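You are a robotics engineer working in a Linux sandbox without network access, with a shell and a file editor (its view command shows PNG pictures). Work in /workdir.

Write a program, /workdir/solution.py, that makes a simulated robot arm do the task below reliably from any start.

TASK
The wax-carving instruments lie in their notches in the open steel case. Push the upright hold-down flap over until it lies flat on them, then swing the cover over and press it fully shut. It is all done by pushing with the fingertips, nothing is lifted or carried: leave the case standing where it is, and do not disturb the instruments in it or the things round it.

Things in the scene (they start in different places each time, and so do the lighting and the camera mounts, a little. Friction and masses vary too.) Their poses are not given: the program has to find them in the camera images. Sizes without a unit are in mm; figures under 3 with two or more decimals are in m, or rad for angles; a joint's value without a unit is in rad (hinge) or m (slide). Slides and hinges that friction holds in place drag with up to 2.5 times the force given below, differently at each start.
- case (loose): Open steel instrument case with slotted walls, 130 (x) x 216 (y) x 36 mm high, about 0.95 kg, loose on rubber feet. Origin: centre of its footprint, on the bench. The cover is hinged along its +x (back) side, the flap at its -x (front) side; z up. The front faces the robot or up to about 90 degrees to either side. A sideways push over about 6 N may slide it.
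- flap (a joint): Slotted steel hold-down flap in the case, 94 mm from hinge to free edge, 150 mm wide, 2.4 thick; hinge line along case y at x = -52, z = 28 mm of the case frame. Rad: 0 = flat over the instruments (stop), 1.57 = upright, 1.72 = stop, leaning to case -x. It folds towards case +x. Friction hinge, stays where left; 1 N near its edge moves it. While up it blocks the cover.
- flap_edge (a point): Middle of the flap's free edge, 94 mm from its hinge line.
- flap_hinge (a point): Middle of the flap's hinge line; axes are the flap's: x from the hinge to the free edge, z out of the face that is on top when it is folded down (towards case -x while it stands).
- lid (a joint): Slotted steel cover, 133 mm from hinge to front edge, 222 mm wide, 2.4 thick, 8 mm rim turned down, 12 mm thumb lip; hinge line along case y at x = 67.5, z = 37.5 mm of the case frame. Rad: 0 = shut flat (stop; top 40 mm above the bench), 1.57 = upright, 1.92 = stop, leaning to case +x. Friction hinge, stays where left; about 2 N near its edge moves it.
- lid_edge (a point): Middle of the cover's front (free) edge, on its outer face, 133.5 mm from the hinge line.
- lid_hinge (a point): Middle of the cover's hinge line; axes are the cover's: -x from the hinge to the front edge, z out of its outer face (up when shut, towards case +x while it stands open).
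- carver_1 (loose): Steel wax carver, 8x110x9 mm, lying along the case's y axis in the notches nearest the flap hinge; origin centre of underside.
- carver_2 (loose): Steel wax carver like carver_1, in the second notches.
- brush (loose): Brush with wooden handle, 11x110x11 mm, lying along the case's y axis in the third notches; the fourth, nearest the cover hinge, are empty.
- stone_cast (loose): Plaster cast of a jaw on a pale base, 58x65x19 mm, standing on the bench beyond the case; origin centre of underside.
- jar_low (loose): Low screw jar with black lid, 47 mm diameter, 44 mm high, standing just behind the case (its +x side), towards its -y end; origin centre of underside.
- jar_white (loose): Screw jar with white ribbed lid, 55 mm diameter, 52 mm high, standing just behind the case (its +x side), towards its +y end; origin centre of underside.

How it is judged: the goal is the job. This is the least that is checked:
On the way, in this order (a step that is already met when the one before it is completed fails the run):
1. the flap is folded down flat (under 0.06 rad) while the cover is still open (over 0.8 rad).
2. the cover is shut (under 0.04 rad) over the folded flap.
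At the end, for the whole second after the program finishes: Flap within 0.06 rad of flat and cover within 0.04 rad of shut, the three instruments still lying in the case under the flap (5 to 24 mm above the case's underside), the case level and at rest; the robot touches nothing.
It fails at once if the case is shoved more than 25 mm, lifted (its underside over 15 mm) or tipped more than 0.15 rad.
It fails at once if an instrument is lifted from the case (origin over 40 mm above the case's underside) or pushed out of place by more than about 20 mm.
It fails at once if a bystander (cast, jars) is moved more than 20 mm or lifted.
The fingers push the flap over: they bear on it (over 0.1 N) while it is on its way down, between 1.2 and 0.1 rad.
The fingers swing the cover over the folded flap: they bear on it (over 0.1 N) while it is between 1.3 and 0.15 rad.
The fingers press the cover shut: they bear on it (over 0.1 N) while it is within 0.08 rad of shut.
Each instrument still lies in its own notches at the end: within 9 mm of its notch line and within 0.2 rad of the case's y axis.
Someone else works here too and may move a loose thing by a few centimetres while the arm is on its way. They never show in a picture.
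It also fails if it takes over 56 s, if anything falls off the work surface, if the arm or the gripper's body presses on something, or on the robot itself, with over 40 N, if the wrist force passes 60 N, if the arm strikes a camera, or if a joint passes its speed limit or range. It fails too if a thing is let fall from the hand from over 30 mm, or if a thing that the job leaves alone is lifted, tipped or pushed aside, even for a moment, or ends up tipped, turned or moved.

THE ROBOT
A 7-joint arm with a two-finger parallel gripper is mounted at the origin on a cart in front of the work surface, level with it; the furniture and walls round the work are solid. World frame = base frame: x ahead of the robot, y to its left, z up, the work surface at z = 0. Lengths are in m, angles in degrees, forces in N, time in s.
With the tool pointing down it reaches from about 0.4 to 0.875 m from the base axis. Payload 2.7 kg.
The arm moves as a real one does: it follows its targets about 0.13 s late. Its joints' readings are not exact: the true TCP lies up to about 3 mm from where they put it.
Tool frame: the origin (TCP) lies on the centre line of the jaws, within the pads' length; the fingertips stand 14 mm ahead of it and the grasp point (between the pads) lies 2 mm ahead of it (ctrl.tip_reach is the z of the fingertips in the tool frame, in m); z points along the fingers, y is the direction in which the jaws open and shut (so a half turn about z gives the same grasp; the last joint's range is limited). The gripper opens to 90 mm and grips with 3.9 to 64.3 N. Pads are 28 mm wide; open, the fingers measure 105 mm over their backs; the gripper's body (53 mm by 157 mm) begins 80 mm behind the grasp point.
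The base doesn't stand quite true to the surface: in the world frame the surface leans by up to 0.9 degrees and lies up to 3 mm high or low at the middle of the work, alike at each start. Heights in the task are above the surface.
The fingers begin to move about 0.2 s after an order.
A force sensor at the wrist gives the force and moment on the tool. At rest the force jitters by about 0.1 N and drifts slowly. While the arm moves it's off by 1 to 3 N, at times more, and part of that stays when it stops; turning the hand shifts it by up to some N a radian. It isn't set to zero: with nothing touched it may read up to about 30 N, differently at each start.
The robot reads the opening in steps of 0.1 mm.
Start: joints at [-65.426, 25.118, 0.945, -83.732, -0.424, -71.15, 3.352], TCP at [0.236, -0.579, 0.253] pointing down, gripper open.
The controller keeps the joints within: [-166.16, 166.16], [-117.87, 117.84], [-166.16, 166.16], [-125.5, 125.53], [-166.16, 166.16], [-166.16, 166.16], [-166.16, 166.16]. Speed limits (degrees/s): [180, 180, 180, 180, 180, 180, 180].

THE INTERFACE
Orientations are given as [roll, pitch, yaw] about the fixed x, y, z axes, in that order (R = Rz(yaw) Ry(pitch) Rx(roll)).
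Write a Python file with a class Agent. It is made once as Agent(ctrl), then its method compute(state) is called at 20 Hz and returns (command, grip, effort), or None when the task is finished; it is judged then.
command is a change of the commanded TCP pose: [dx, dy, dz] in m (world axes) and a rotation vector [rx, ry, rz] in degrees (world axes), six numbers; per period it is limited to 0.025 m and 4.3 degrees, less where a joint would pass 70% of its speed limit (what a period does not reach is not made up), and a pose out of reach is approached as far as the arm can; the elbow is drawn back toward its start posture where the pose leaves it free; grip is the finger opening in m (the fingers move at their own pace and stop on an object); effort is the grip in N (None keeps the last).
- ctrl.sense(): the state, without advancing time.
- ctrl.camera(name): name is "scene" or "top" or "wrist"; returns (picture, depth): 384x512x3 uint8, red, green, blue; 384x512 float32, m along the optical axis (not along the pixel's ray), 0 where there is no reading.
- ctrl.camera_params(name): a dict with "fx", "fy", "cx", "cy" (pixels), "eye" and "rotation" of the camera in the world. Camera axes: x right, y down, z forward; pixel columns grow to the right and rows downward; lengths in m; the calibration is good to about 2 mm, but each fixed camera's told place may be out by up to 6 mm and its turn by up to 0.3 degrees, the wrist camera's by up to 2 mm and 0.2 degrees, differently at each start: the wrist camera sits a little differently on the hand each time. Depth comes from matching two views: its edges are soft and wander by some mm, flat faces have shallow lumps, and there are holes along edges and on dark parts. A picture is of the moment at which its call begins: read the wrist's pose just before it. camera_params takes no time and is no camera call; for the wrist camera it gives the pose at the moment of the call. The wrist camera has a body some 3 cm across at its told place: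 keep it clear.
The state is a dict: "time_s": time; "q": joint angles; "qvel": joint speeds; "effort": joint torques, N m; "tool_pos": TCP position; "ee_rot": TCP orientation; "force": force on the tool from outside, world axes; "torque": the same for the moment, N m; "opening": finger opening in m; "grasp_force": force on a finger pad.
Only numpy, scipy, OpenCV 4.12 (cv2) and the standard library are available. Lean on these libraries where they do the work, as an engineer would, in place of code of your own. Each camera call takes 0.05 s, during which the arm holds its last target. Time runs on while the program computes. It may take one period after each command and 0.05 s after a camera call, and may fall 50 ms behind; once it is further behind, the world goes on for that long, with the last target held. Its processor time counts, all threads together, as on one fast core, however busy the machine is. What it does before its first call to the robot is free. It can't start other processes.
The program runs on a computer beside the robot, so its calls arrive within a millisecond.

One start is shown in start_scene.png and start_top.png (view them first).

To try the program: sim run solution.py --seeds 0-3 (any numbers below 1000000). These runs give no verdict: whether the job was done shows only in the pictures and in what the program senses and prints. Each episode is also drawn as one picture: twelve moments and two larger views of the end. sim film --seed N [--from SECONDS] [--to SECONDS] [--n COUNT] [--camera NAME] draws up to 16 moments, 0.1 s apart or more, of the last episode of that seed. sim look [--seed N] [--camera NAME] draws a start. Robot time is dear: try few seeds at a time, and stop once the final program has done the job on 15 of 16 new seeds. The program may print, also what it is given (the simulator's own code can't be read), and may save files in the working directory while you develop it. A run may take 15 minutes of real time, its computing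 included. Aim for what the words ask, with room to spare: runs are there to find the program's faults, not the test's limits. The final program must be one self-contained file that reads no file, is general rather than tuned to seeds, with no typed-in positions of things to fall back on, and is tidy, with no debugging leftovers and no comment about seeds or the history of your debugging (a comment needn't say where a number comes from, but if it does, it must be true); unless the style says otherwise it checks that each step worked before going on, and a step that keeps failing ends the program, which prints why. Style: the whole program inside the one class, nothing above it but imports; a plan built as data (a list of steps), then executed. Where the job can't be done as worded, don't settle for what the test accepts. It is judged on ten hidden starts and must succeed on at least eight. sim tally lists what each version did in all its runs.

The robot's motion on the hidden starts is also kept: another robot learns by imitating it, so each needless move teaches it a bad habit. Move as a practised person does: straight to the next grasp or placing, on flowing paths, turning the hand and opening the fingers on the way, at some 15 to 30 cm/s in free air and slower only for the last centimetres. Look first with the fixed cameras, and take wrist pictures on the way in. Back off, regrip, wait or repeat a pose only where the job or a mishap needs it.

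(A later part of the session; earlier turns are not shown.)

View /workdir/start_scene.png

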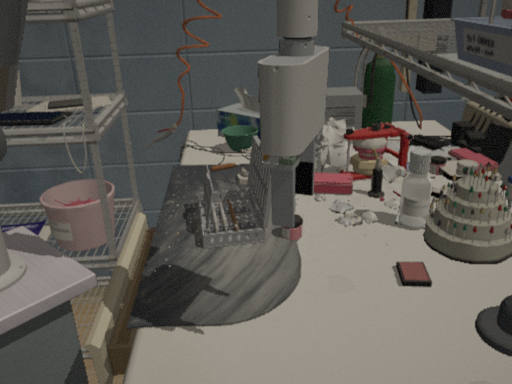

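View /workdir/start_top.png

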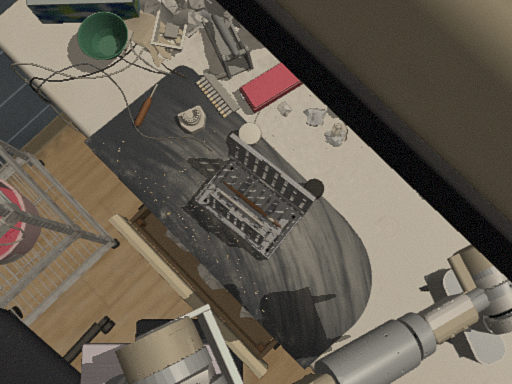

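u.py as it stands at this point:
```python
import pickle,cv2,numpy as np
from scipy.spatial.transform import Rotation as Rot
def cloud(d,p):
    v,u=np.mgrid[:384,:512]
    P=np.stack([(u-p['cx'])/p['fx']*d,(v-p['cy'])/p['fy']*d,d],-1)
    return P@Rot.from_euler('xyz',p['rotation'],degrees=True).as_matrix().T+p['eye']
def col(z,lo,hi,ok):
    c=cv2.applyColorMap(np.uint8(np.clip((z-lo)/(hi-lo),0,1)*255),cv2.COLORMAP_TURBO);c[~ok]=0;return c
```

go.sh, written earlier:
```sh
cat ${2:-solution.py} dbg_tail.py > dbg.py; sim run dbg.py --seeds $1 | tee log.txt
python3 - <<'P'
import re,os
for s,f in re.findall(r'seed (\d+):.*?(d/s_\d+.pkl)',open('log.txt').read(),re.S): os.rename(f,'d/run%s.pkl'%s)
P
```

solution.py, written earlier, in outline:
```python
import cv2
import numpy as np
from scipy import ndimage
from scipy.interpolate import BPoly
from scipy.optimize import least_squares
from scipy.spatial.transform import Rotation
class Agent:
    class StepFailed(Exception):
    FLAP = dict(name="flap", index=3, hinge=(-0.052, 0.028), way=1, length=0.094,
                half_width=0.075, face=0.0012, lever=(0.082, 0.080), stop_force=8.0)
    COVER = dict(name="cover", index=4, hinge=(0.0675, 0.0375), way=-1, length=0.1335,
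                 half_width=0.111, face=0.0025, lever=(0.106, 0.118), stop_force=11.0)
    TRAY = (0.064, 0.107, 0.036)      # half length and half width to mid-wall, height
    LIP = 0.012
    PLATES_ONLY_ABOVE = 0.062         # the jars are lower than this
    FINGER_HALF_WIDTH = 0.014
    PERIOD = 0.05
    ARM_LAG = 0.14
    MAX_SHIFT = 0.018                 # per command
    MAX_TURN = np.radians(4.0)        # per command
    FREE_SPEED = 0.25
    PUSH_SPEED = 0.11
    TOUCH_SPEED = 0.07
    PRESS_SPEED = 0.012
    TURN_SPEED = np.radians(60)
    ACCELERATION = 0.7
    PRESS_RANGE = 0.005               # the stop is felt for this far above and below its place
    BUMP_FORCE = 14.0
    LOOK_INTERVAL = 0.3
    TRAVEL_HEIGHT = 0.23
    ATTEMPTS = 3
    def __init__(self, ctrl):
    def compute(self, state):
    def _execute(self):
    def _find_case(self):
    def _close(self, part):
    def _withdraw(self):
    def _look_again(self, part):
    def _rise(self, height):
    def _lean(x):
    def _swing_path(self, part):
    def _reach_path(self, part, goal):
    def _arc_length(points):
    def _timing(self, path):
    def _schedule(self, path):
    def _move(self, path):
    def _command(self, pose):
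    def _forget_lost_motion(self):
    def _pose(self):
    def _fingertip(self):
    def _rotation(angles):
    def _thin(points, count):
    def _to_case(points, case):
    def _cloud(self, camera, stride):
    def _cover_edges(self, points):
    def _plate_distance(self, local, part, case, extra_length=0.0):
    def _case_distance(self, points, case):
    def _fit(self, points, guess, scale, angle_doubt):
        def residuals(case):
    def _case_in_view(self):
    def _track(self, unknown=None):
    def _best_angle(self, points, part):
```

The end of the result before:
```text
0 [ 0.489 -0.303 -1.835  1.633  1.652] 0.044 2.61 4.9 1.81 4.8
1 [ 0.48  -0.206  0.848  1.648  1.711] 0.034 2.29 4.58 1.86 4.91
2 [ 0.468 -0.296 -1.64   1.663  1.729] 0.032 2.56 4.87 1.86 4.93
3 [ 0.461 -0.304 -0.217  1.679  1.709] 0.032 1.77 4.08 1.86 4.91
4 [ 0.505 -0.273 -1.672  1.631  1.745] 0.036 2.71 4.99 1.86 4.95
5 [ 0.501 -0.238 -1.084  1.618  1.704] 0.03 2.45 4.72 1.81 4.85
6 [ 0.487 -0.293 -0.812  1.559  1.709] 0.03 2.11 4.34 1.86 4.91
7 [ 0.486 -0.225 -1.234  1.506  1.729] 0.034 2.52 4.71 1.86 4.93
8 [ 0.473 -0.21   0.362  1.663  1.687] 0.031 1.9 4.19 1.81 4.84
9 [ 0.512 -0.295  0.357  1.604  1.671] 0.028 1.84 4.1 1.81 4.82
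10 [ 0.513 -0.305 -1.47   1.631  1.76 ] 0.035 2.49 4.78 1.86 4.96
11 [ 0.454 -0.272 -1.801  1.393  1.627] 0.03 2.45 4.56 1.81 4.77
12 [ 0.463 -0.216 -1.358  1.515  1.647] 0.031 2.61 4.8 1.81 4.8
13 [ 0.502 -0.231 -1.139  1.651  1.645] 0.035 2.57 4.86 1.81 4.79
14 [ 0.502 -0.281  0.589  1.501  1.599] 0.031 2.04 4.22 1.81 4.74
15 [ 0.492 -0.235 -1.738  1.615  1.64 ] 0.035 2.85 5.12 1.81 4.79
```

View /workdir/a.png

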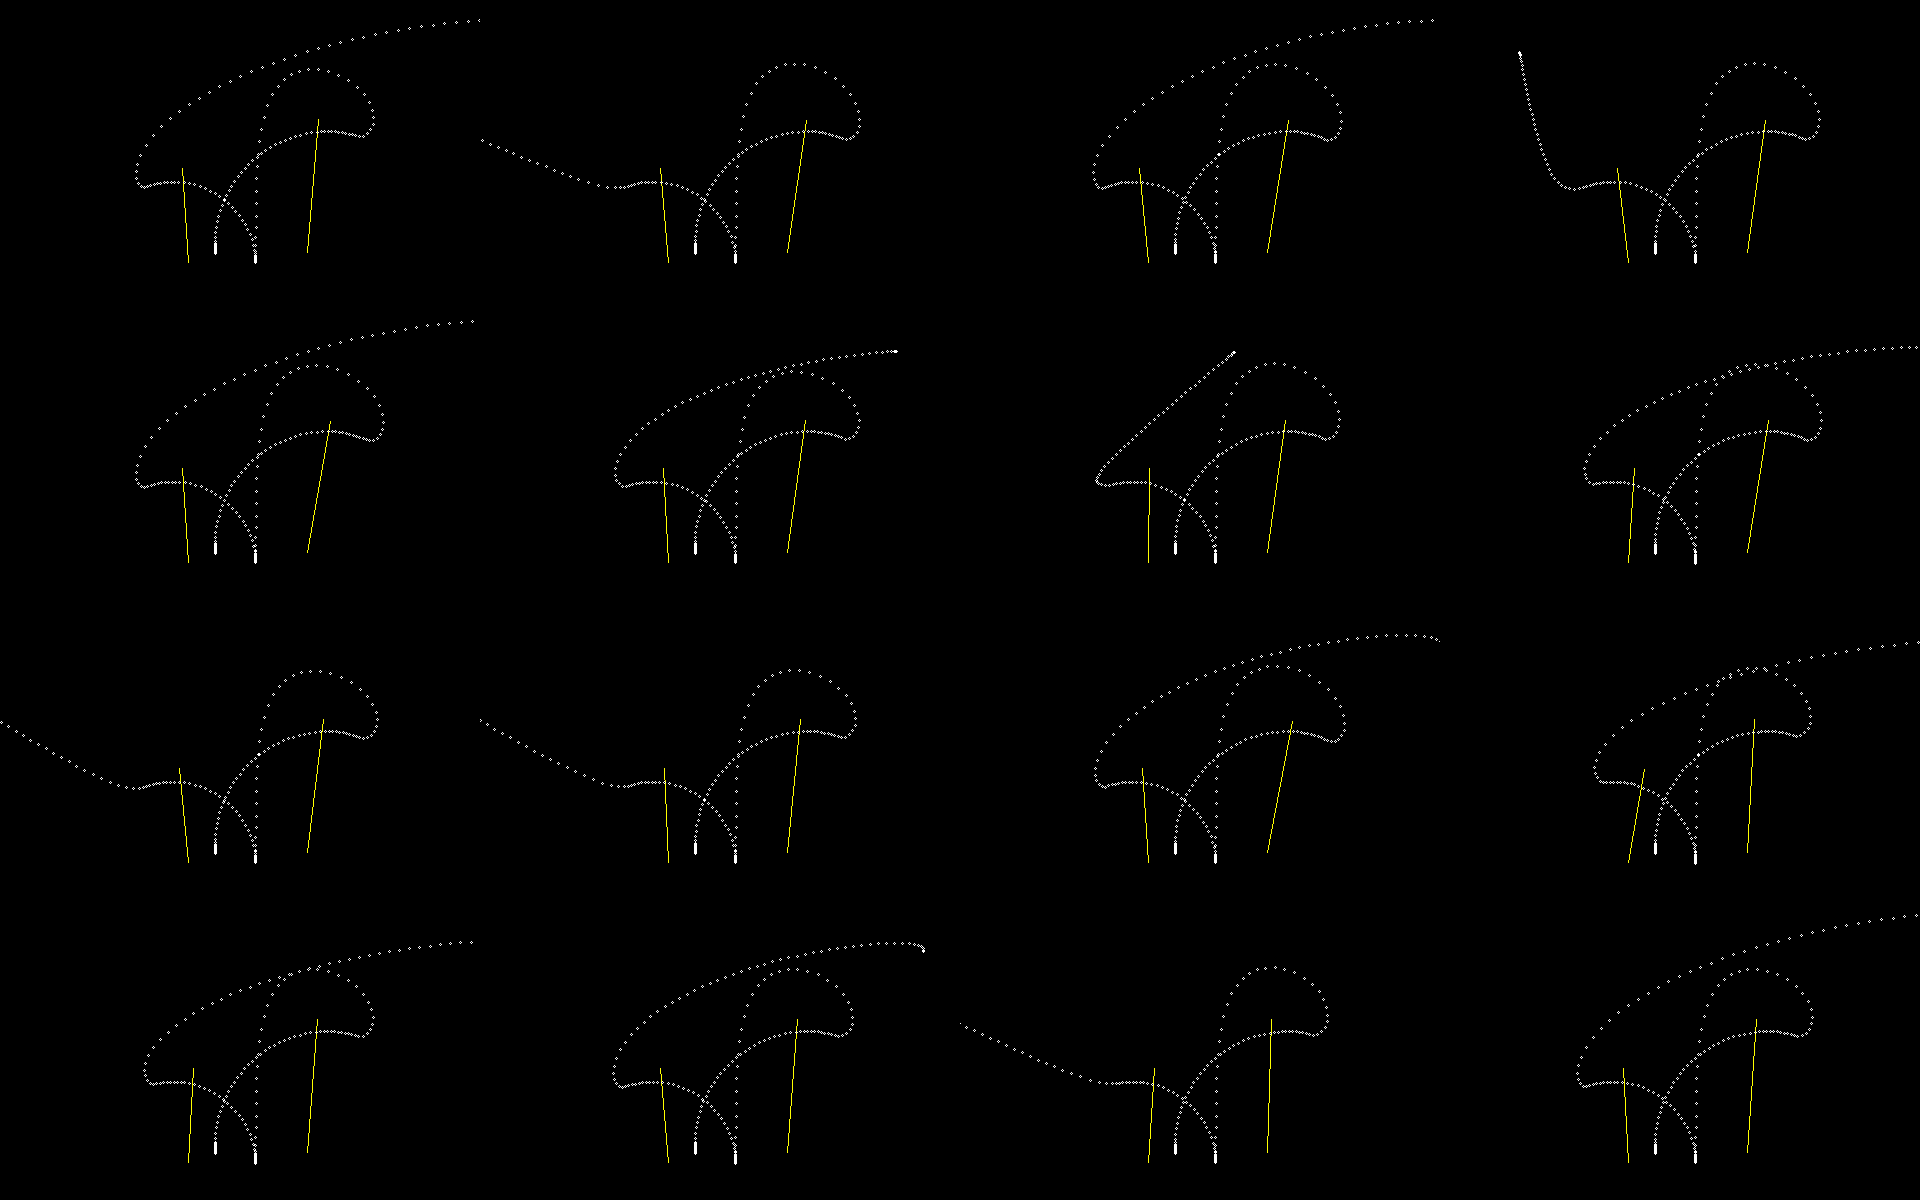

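```bash
cd /workdir; cat > an.py <<'E'
import sys
from u import *
from solution import Agent
np.set_printoptions(suppress=True,linewidth=160)
log,pics,ev=pickle.load(open(f'd/run{sys.argv[1]}.pkl','rb'))
for e in ev:print(*e)
print('cpu max',sorted(round(l['cpu'],3) for l in log)[-5:])
if len(sys.argv)>2:
  for l in log:
    t=l['st']['time_s']
    if not float(sys.argv[2])<=t<=float(sys.argv[3]):continue
    f=l['frame'];F=Rot.from_euler('z',-f[2]).apply(l['st']['force']-l['free'])
    print('%.2f'%t,(Agent._to_case(l['tip'][None],f)[0]*1000).round(1),F.round(1),((l['pos']-l['st']['tool_pos'])*1000).round(1),l['st']['q'][3].round(0))
E
sh go.sh 3; python3 an.py 3 1.4 12
```

```text
seed 3: ran (11.05 s)
  peaks (forces smoothed over 0.04 s; joint_speed as a share of its limit): {'wrist_N': 15.47, 'joint_speed': 0.2}
  printed:
    The flap is down and the cover is shut.
    d/s_1799216859583010088.pkl
seed 3 drawn, picture: /workdir/pics/film_21_3.png
1 run
track 1.45 True [ 0.4585 -0.304  -0.2072  1.6171  1.7131]
lost 1.6 [-0.0002 -0.0004  0.0002]
lost 1.65 [-0.0002 -0.0004  0.0003]
lost 1.7 [-0.     -0.0001  0.0001]
track 1.75 True [ 0.4605 -0.3037 -0.2118  1.6295  1.7131]
flat 4.05 True flap
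lost 4.3 [-0.0001  0.0001 -0.0002]
lost 4.35 [-0.0002  0.0002 -0.0004]
lost 4.4 [-0.0001  0.0001 -0.0002]
track 4.45 True [ 0.459  -0.3031 -0.207   0.0408  1.7139]
lost 4.55 [-0.      0.     -0.0001]
lost 4.6 [-0.0001  0.0001 -0.0007]
lost 4.65 [-0.0001  0.0001 -0.0005]
track 4.75 True [ 0.4591 -0.3033 -0.2081  0.0389  1.712 ]
lost 4.9 [-0.      0.     -0.0001]
lost 4.95 [-0.      0.     -0.0002]
track 5.05 True [ 0.4594 -0.3028 -0.2067  0.0395  1.7114]
lost 5.55 [-0.0001 -0.      0.0001]
lost 5.6 [-0.0001 -0.      0.0001]
lost 5.65 [-0. -0.  0.]
lost 5.7 [-0.     -0.      0.0001]
lost 5.75 [-0.0001 -0.0001  0.0002]
lost 5.8 [-0.     -0.0001  0.0004]
lost 5.85 [ 0.     -0.0001  0.0003]
lost 5.9 [ 0.     -0.      0.0001]
lost 6.45 [0.0001 0.     0.    ]
flat 8.85 True cover
lost 9.15 [-0.      0.0001 -0.0001]
lost 9.2 [-0.  0. -0.]
flat 9.7 True cover
cpu max [0.008, 0.01, 0.01, 0.011, 0.065]
1.40 [-136.6  -79.   135.2] [ 0.1 -0.4 -0.2] [ 17.8  39.2 -18.9] -115.0
1.45 [-134.7  -67.7  130.2] [ 1.2 -0.1  0.4] [ 18.7  38.3 -18.6] -116.0
1.55 [-130.7  -46.7  121.2] [ 0.1 -0.1 -0.8] [ 20.   32.5 -16.3] -117.0
1.60 [-128.5  -39.5  118.2] [-1.4 -1.3  1.6] [ 21.5  30.7 -15.6] -118.0
1.65 [-124.7  -31.2  115.2] [-1.6 -0.6  0.4] [ 20.8  25.5 -13.8] -118.0
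1.70 [-120.   -21.   112.2] [0.5 1.2 1. ] [ 19.1  17.  -11.2] -119.0
1.75 [-115.6  -12.3  109.5] [0.5 0.7 0.1] [18.   8.6 -8.1] -119.0
1.85 [-109.9   -2.5  105. ] [ 0.4 -0.4 -0.3] [17.  -1.1 -1.5] -119.0
1.90 [-108.3   -0.2  103.2] [-1.2  0.1 -1.9] [18.2 -3.7  1.4] -119.0
1.95 [-103.7    0.8  102.7] [-0.3 -1.  -1. ] [16.7 -4.4  2.8] -119.0
2.00 [-96.8   1.  103.5] [-0.2  0.3 -0. ] [13.3 -3.9  2.8] -118.0
2.05 [-90.9   1.3 104.7] [-1.  -0.  -0.6] [10.8 -3.7  2.2] -117.0
2.10 [-86.    1.7 105.8] [-0.8  0.  -0.3] [ 9.3 -3.8  1.6] -117.0
2.15 [-82.4   1.4 106.6] [-0.7  0.1 -0.1] [ 9.2 -3.4  1.1] -116.0
2.20 [-79.3   0.8 107.2] [-0.6  0.3 -0.7] [ 9.7 -3.   0.7] -116.0
2.25 [-76.2   0.7 107.6] [-0.3  0.6 -0.2] [10.6 -3.   0.3] -116.0
2.30 [-73.2   0.6 107.9] [ 0.3 -0.  -0.5] [12.8 -3.4 -0.3] -115.0
2.35 [-70.4   0.6 108.1] [-1.   0.4 -1.1] [15.3 -3.9 -1.1] -115.0
2.40 [-67.5   0.7 108.1] [-1.4 -1.2  0.5] [17.6 -4.5 -2.1] -115.0
2.45 [-63.4   0.7 107.9] [-1.9 -0.9 -0.1] [18.7 -4.8 -3.3] -114.0
2.50 [-57.7   0.7 107.3] [-1.4 -0.8 -1.2] [18.3 -4.7 -4.6] -114.0
2.55 [-52.    0.8 106.4] [-2.1 -0.5 -0.5] [17.6 -4.6 -5.8] -114.0
2.60 [-46.3   0.8 105.2] [-1.2  0.4 -1.9] [16.9 -4.5 -7. ] -113.0
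2.65 [-40.9   0.9 103.6] [-0.6  0.9 -2.1] [16.2 -4.4 -8.1] -113.0
2.70 [-35.6   0.9 101.6] [-0.8  0.6 -2. ] [15.4 -4.2 -9.3] -113.0
2.75 [-30.5   0.9  99.3] [-0.6  0.3 -0.6] [ 14.7  -4.1 -10.4] -113.0
2.80 [-25.7   0.9  96.7] [-0.9 -0.3 -1. ] [ 14.1  -3.9 -11.4] -113.0
2.85 [-21.    0.9  93.9] [-0.4  0.3 -0.4] [ 13.3  -3.7 -12.5] -113.0
2.90 [-16.1   0.7  91. ] [-1.9  0.3 -1.6] [ 12.2  -3.4 -13.7] -113.0
2.95 [-11.3   0.5  87.8] [-1.6 -0.1 -1.1] [ 10.9  -2.9 -14.9] -113.0
3.00 [-6.6  0.3 84.5] [-1.4  0.2 -0.9] [  9.4  -2.3 -16.1] -113.0
3.05 [-2.1 -0.  81. ] [-1.3 -0.5 -0.4] [  7.8  -1.7 -17.4] -113.0
3.10 [ 2.3 -0.3 77.3] [-2.5 -0.3 -0.8] [  6.1  -1.  -18.5] -113.0
3.15 [ 6.3 -0.6 73.3] [-1.7  0.6 -0.3] [  4.3  -0.3 -19.6] -113.0
3.20 [10.1 -0.9 69.2] [-0.7 -0.1 -0.3] [  2.5   0.4 -20.7] -113.0
3.25 [13.1 -1.  64.5] [-0.3 -0.3 -0.7] [  1.1   0.8 -21.3] -113.0
3.30 [15.4 -1.  59.5] [-0.4  0.2 -0.4] [  0.1   1.  -20.8] -113.0
3.35 [17.3 -1.  54.4] [-0.8 -0.1 -0.8] [ -1.2   1.2 -18.4] -113.0
3.40 [18.8 -0.8 49.1] [-0.5 -0.1 -0.5] [ -2.6   1.4 -14.4] -113.0
3.45 [19.5 -0.7 44.1] [-0.3 -0.  -0.4] [ -3.2   1.3 -10. ] -114.0
3.50 [19.3 -0.4 40.1] [ 0.2 -0.5 -0.4] [-3.1  1.  -6.6] -114.0
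3.55 [18.6 -0.1 37.4] [-0.5  0.6 -0.2] [-2.5  0.6 -4.5] -114.0
3.60 [18.1  0.1 35.8] [-0.3  0.2 -0.2] [-2.1  0.3 -3.4] -114.0
3.65 [17.8  0.2 34.8] [ 0.1 -0.2 -0.2] [-1.8  0.2 -3.1] -114.0
3.70 [17.6  0.2 34.2] [ 0.   0.  -0.3] [-1.6  0.1 -3.1] -114.0
3.75 [17.5  0.2 33.6] [-0.2  0.3 -0.1] [-1.5  0.1 -3.1] -114.0
3.80 [17.4  0.3 33.1] [ 0.2  0.4 -0.2] [-1.4  0.  -3.1] -114.0
3.85 [17.2  0.3 32.4] [-0.1 -0.1 -0.1] [-1.2 -0.1 -3.1] -114.0
3.90 [17.1  0.4 31.7] [0.1 0.2 0. ] [-1.1 -0.1 -3. ] -114.0
3.95 [16.9  0.4 31. ] [0.2 0.3 0.5] [-1.  -0.2 -2.9] -114.0
4.00 [17.   0.3 30.6] [-0.7  0.9  8. ] [-1.  -0.1  1. ] -114.0
4.05 [17.   0.3 30.4] [-1.4  1.4 12.6] [-1.1 -0.1  3.4] -114.0
4.15 [16.9  0.4 30.4] [ 1.5  0.3 10.3] [-1.  -0.2  9.3] -114.0
4.20 [16.9  0.4 30.5] [ 2.5 -0.2  9.9] [-0.9 -0.2 15.2] -114.0
4.25 [16.5  0.6 31. ] [ 3.7 -1.4  1.3] [-0.6 -0.5 22.5] -114.0
4.30 [13.2  1.9 32.4] [ 0.2  0.2 -1. ] [ 2.2 -2.3 30.7] -114.0
4.35 [10.9  2.6 36.4] [-0.7 -0.5 -1.9] [ 4.3 -3.6 38.1] -114.0
4.40 [10.7  2.7 43.6] [-0.2  0.3 -0.8] [ 4.6 -3.7 43.3] -114.0
4.45 [11.6  2.2 53.3] [-0.9 -0.   0.2] [ 4.  -3.1 46.1] -113.0
4.55 [14.5  1.2 74.7] [0. 1. 1.] [ 2.3 -1.7 42.7] -113.0
4.60 [15.2  1.  83.1] [ 0.1  0.3 -0.4] [ 2.5 -1.5 51.5] -112.0
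4.65 [14.9  1.4 92.9] [-0.1  0.2 -1.1] [ 4.  -2.2 56.4] -112.0
4.70 [ 14.9   1.7 106.1] [ 0.2  0.6 -0. ] [ 5.6 -2.9 55.6] -111.0
4.75 [ 16.1   1.5 121.8] [ 0.   0.3 -0.3] [ 6.9 -2.9 52.1] -111.0
4.85 [ 20.6   0.2 150.7] [-0.2  0.5 -0.1] [ 8.7 -2.1 40.3] -109.0
4.90 [ 21.6   0.3 159.8] [-0.7  0.2 -0.7] [15.1 -3.5 46.4] -108.0
4.95 [ 22.5   0.9 169.1] [-2.1 -0.1 -1.4] [20.1 -5.1 44. ] -108.0
5.00 [ 26.    1.1 181.2] [-0.4 -0.5 -0.5] [23.3 -6.  37.1] -107.0
5.05 [ 32.5   0.7 194.5] [ 0.5 -0.8  0.6] [24.7 -5.9 27.5] -105.0
5.15 [ 45.9  -0.5 213.3] [ 1.3 -0.3  1.5] [29.4 -5.6 11.3] -103.0
5.20 [ 50.   -0.6 218.7] [-1.2 -0.3  0.2] [35.6 -6.9  4.6] -102.0
5.25 [ 56.1  -1.3 223.3] [-0.5 -1.   0.9] [40.1 -7.1 -3.2] -101.0
5.30 [ 66.4  -3.1 226.7] [ 0.5 -0.2  0. ] [ 40.6  -5.4 -11.5] -99.0
5.35 [ 78.1  -4.1 227.8] [1.1 0.2 1.4] [ 38.7  -4.  -19.1] -98.0
5.40 [ 89.   -4.1 226.2] [0.7 0.5 1.2] [ 36.2  -3.5 -25.1] -97.0
5.45 [ 98.2  -3.5 222. ] [0.4 0.1 0.8] [ 33.4  -3.5 -29.3] -96.0
5.50 [107.8  -3.3 216.2] [ 0.2 -0.3 -0.4] [ 28.6  -2.7 -32.2] -95.0
5.55 [116.5  -3.2 209.2] [ 1.5 -0.1 -1. ] [ 22.7  -1.5 -33.7] -94.0
5.60 [123.8  -3.1 201.2] [0.4 0.3 0. ] [ 16.4  -0.3 -33.7] -94.0
5.65 [129.3  -3.1 192.7] [0.7 0.3 0.7] [ 10.2   1.  -32.1] -94.0
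5.70 [133.7  -3.1 184.8] [-1.  1.  0.] [  3.6   2.4 -29.7] -94.0
5.75 [137.8  -3.3 178.4] [0.9 0.2 0.2] [ -3.5   4.1 -27. ] -94.0
5.80 [139.4  -3.2 172.2] [ 0.2 -0.4 -0.8] [ -8.9   5.1 -22.7] -94.0
5.85 [138.7  -2.7 165.9] [-0.1 -0.4 -0.5] [-12.1   5.2 -16.7] -95.0
5.90 [136.   -1.9 160.4] [-1.4  0.1 -1. ] [-12.9   4.6  -9.9] -96.0
5.95 [132.5  -0.8 155.6] [ 0.  -0.2 -0.2] [-13.    3.5  -4. ] -96.0
6.00 [128.6   1.1 151.2] [-1.4 -0.1 -1.7] [-12.9   1.6   1.5] -97.0
6.05 [125.    2.9 148.9] [-1.  -0.4 -0.6] [-13.   -0.2   4.9] -97.0
6.10 [122.    4.  148.8] [-0.1 -0.  -0.8] [-13.6  -1.2   5.8] -98.0
6.15 [119.    4.  150.2] [-0.6 -0.4 -0.7] [-14.   -1.1   5.2] -98.0
6.20 [116.    3.7 152.1] [-0.5 -0.9 -0.2] [-14.3  -0.7   4. ] -99.0
6.25 [112.8   3.5 153.9] [-0.9  0.3  0.2] [-14.5  -0.4   2.7] -99.0
6.30 [109.5   3.4 155.4] [-0.6 -0.   0. ] [-14.7  -0.4   1.5] -99.0
6.35 [106.6   3.7 156.7] [ 1.   2.6 -0.2] [-15.3  -0.6   0.3] -100.0
6.40 [103.9   4.4 158. ] [3.2 4.1 0.4] [-16.3  -1.   -0.9] -100.0
6.45 [100.8   4.3 158.7] [ 3.7  1.  -1.8] [-18.   -0.6  -1.8] -100.0
6.50 [ 96.9   3.6 158.9] [ 3.   1.3 -0.1] [-19.3   0.4  -2.4] -101.0
6.55 [ 92.8   3.  159.1] [3.2 2.6 1. ] [-20.6   1.3  -3.2] -101.0
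6.60 [ 88.4   2.7 159.2] [4.  3.6 3.9] [-21.4   1.7  -4.2] -102.0
6.65 [ 83.4   2.5 159.2] [3.5 4.4 2.5] [-21.8   2.   -5.3] -102.0
6.70 [ 78.1   2.3 158.8] [2.8 4.  3.2] [-21.7   2.2  -6.4] -103.0
6.75 [ 72.6   2.  158.2] [3.6 3.9 4.6] [-21.4   2.5  -7.5] -104.0
6.80 [ 67.    1.5 157.2] [3.1 2.6 3.2] [-20.7   2.8  -8.4] -104.0
6.85 [ 61.1   1.1 155.6] [2.2 2.4 2.6] [-19.8   3.   -9. ] -105.0
6.90 [ 55.3   0.6 153.7] [2.5 2.1 2.7] [-18.8   3.3  -9.6] -105.0
6.95 [ 49.8   0.2 151.7] [2.1 1.9 3.6] [-18.1   3.6 -10.2] -106.0
7.00 [ 44.6  -0.1 149.5] [2.9 1.4 4.5] [-17.5   3.7 -11. ] -106.0
7.05 [ 39.5  -0.3 147.1] [2.6 1.4 4.8] [-16.8   3.8 -11.7] -107.0
7.10 [ 34.4  -0.4 144.4] [2.5 1.7 4.5] [-16.1   3.8 -12.4] -107.0
7.15 [ 29.5  -0.6 141.4] [2.5 1.7 3.3] [-15.2   3.8 -13. ] -108.0
7.20 [ 24.6  -0.7 138.5] [1.3 1.2 4.3] [-14.4   3.8 -13.8] -108.0
7.25 [ 20.1  -0.9 135.8] [1.7 2.6 3.6] [-13.6   3.8 -15.1] -109.0
7.30 [ 15.8  -0.8 133.3] [1.9 3.2 2.1] [-13.    3.6 -16.7] -109.0
7.35 [ 12.1  -0.7 130.6] [1.1 3.3 3.7] [-12.7   3.4 -18.3] -109.0
7.40 [  8.5  -0.9 127.2] [0.4 2.3 3.9] [-12.3   3.5 -19.3] -110.0
7.45 [  4.7  -1.2 123. ] [-0.4  1.6  5.3] [-11.5   3.6 -19.8] -110.0
7.50 [  1.   -1.4 118.4] [0.7 1.1 5.1] [-10.5   3.6 -19.9] -110.0
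7.55 [ -2.6  -1.4 113.5] [-0.2  0.8  4.1] [ -9.6   3.4 -19.9] -110.0
7.60 [ -6.   -1.3 108.7] [-1.3  0.6  5.2] [ -8.6   3.1 -20.1] -111.0
7.65 [ -9.1  -1.3 103.9] [-1.8  0.2  5.1] [ -7.6   2.9 -20.3] -111.0
7.70 [-12.   -1.3  99. ] [-1.7 -0.1  4.7] [ -6.6   2.7 -20.6] -111.0
7.75 [-14.6  -1.3  93.9] [-2.4  0.5  4.6] [ -5.6   2.5 -20.9] -112.0
7.80 [-16.8  -1.3  88.8] [-2.5 -1.3  5.1] [ -4.7   2.3 -21.1] -112.0
7.85 [-18.6  -1.2  83.4] [-2.7 -1.3  5. ] [ -4.    2.  -21.1] -112.0
7.90 [-20.2  -1.   77.9] [-3.4 -0.8  5.8] [ -3.3   1.7 -21. ] -112.0
7.95 [-21.4  -0.8  72.2] [-3.3 -0.3  5.2] [ -2.7   1.4 -20.8] -113.0
8.00 [-22.5  -0.6  66.6] [-3.8 -0.9  4.3] [ -1.9   1.  -19.1] -113.0
8.05 [-23.4  -0.5  60.9] [-3.  -1.1  4.2] [ -1.1   0.8 -15.9] -113.0
8.10 [-24.1  -0.4  55.5] [-3.4 -0.9  3.6] [ -0.4   0.5 -11.3] -113.0
8.15 [-24.7  -0.3  50.9] [-3.8 -1.3  3.2] [ 0.1  0.3 -7.3] -113.0
8.20 [-25.1  -0.3  47.7] [-4.4 -1.8  2.5] [ 0.4  0.2 -4.7] -113.0
8.25 [-25.1  -0.2  45.8] [-4.3 -0.5  2.7] [ 0.4  0.1 -3.4] -113.0
8.30 [-24.8  -0.2  44.8] [-4.2 -0.2  3.5] [ 0.2  0.2 -3. ] -113.0
8.35 [-24.4  -0.1  44.4] [-3.6 -0.7  3.4] [-0.3  0.2 -3.1] -114.0
8.40 [-23.9  -0.1  44. ] [-3.8 -1.3  3.4] [-0.7  0.2 -3.4] -114.0
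8.45 [-23.6  -0.   43.6] [-4.  -0.9  3.3] [-1.   0.2 -3.6] -114.0
8.50 [-23.4   0.   43.2] [-4.1 -0.9  3.3] [-1.2  0.2 -3.8] -114.0
8.55 [-23.2   0.1  42.7] [-4.  -0.8  3. ] [-1.4  0.2 -3.9] -114.0
8.60 [-23.    0.1  42.2] [-3.8 -0.6  3.3] [-1.6  0.2 -4. ] -114.0
8.65 [-23.1   0.1  41.5] [-3.5 -0.9  3.3] [-1.5  0.2 -3.9] -114.0
8.70 [-23.1   0.1  40.8] [-3.5 -1.2  3. ] [-1.5  0.2 -3.8] -114.0
8.75 [-23.2   0.1  40.2] [-3.6 -1.2  2.9] [-1.5  0.1 -3.8] -114.0
8.80 [-23.2   0.1  39.8] [-4.9 -0.4 12.1] [-1.5  0.2  1. ] -114.0
8.85 [-23.2   0.1  39.6] [-5.3  0.1 16. ] [-1.5  0.2  2.2] -114.0
8.95 [-23.2   0.1  39.7] [-4.2 -0.2 13.7] [-1.4  0.2  9. ] -114.0
9.00 [-23.2   0.1  39.7] [-3.4 -0.3 12.7] [-1.4  0.2 15.1] -114.0
9.05 [-23.6   0.3  40.2] [ 1.  -0.5 -0.5] [-1.1 -0.1 22.4] -114.0
9.10 [-25.8   1.9  42.1] [ 0.4  0.6 -1.5] [ 0.7 -2.  30.2] -114.0
9.15 [-27.6   3.1  46.6] [-0.1  0.2 -1.6] [ 2.1 -3.5 36.9] -113.0
9.20 [-27.5   3.4  54. ] [-0.5  0.1 -0.7] [ 2.  -3.8 39.9] -113.0
9.25 [-26.8   3.4  63.2] [-0.8  0.1 -0.2] [ 1.3 -3.7 39.4] -113.0
9.30 [-26.    3.5  73.5] [-0.7 -1.1  0.6] [ 0.6 -3.6 36. ] -112.0
9.35 [-25.3   3.7  83.8] [-1.  -0.3  0.2] [-0.2 -3.6 30.9] -112.0
9.40 [-24.6   3.8  93.3] [-0.8 -0.2  0.8] [-0.8 -3.6 24.8] -111.0
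9.45 [-24.2   3.6 101.3] [-1.1 -0.8  1. ] [-1.2 -3.3 18.2] -111.0
9.50 [-24.1   3.4 107.7] [ 0.4 -0.9  1.4] [-1.2 -3.1 12.3] -111.0
9.55 [-24.    3.  112.6] [-0.4 -0.6  0.9] [-1.2 -2.7  7.4] -110.0
9.60 [-23.8   2.4 115.9] [-0.6 -0.3  0.7] [-1.3 -2.2  4.1] -110.0
9.65 [-23.7   2.  117.9] [-0.6 -0.3 -0. ] [-1.3 -1.8  2.1] -110.0
9.70 [-23.7   1.7 119. ] [-0.6 -0.3 -0. ] [-1.3 -1.5  1. ] -110.0
```

View /workdir/pics/film_21_3.png

```bash
cd /workdir; cat > v3.py <<'E'
import sys
from u import *
from solution import Agent
log,pics,ev=pickle.load(open(f'd/run{sys.argv[1]}.pkl','rb'));rows=[];c=log[-1]['case']
for n,im,d,p,st in pics[2:]:
    P=cloud(d,p);X=Agent._to_case(P[d>0],c);X=X[(abs(X[:,0])<.17)&(abs(X[:,1])<.065)&(X[:,2]>-.01)&(X[:,2]<.24)]
    img=np.zeros((384,512,3),np.uint8)
    for z in(0,.0292,.04):img[int(365-z*1500),::3]=(0,0,255)
    img[(365-X[:,2]*1500).astype(int),(256+X[:,0]*1500).astype(int)]=255
    cv2.putText(img,'%.2f'%st['time_s'],(5,20),0,.7,(0,255,0))
    rows.append(np.vstack([im[:,:,::-1],img]))
while len(rows)%4:rows.append(rows[0]*0)
cv2.imwrite('a.png',np.vstack([np.hstack(rows[i:i+4]) for i in range(0,len(rows),4)]))
E
python3 v3.py 3
```

View /workdir/a.png

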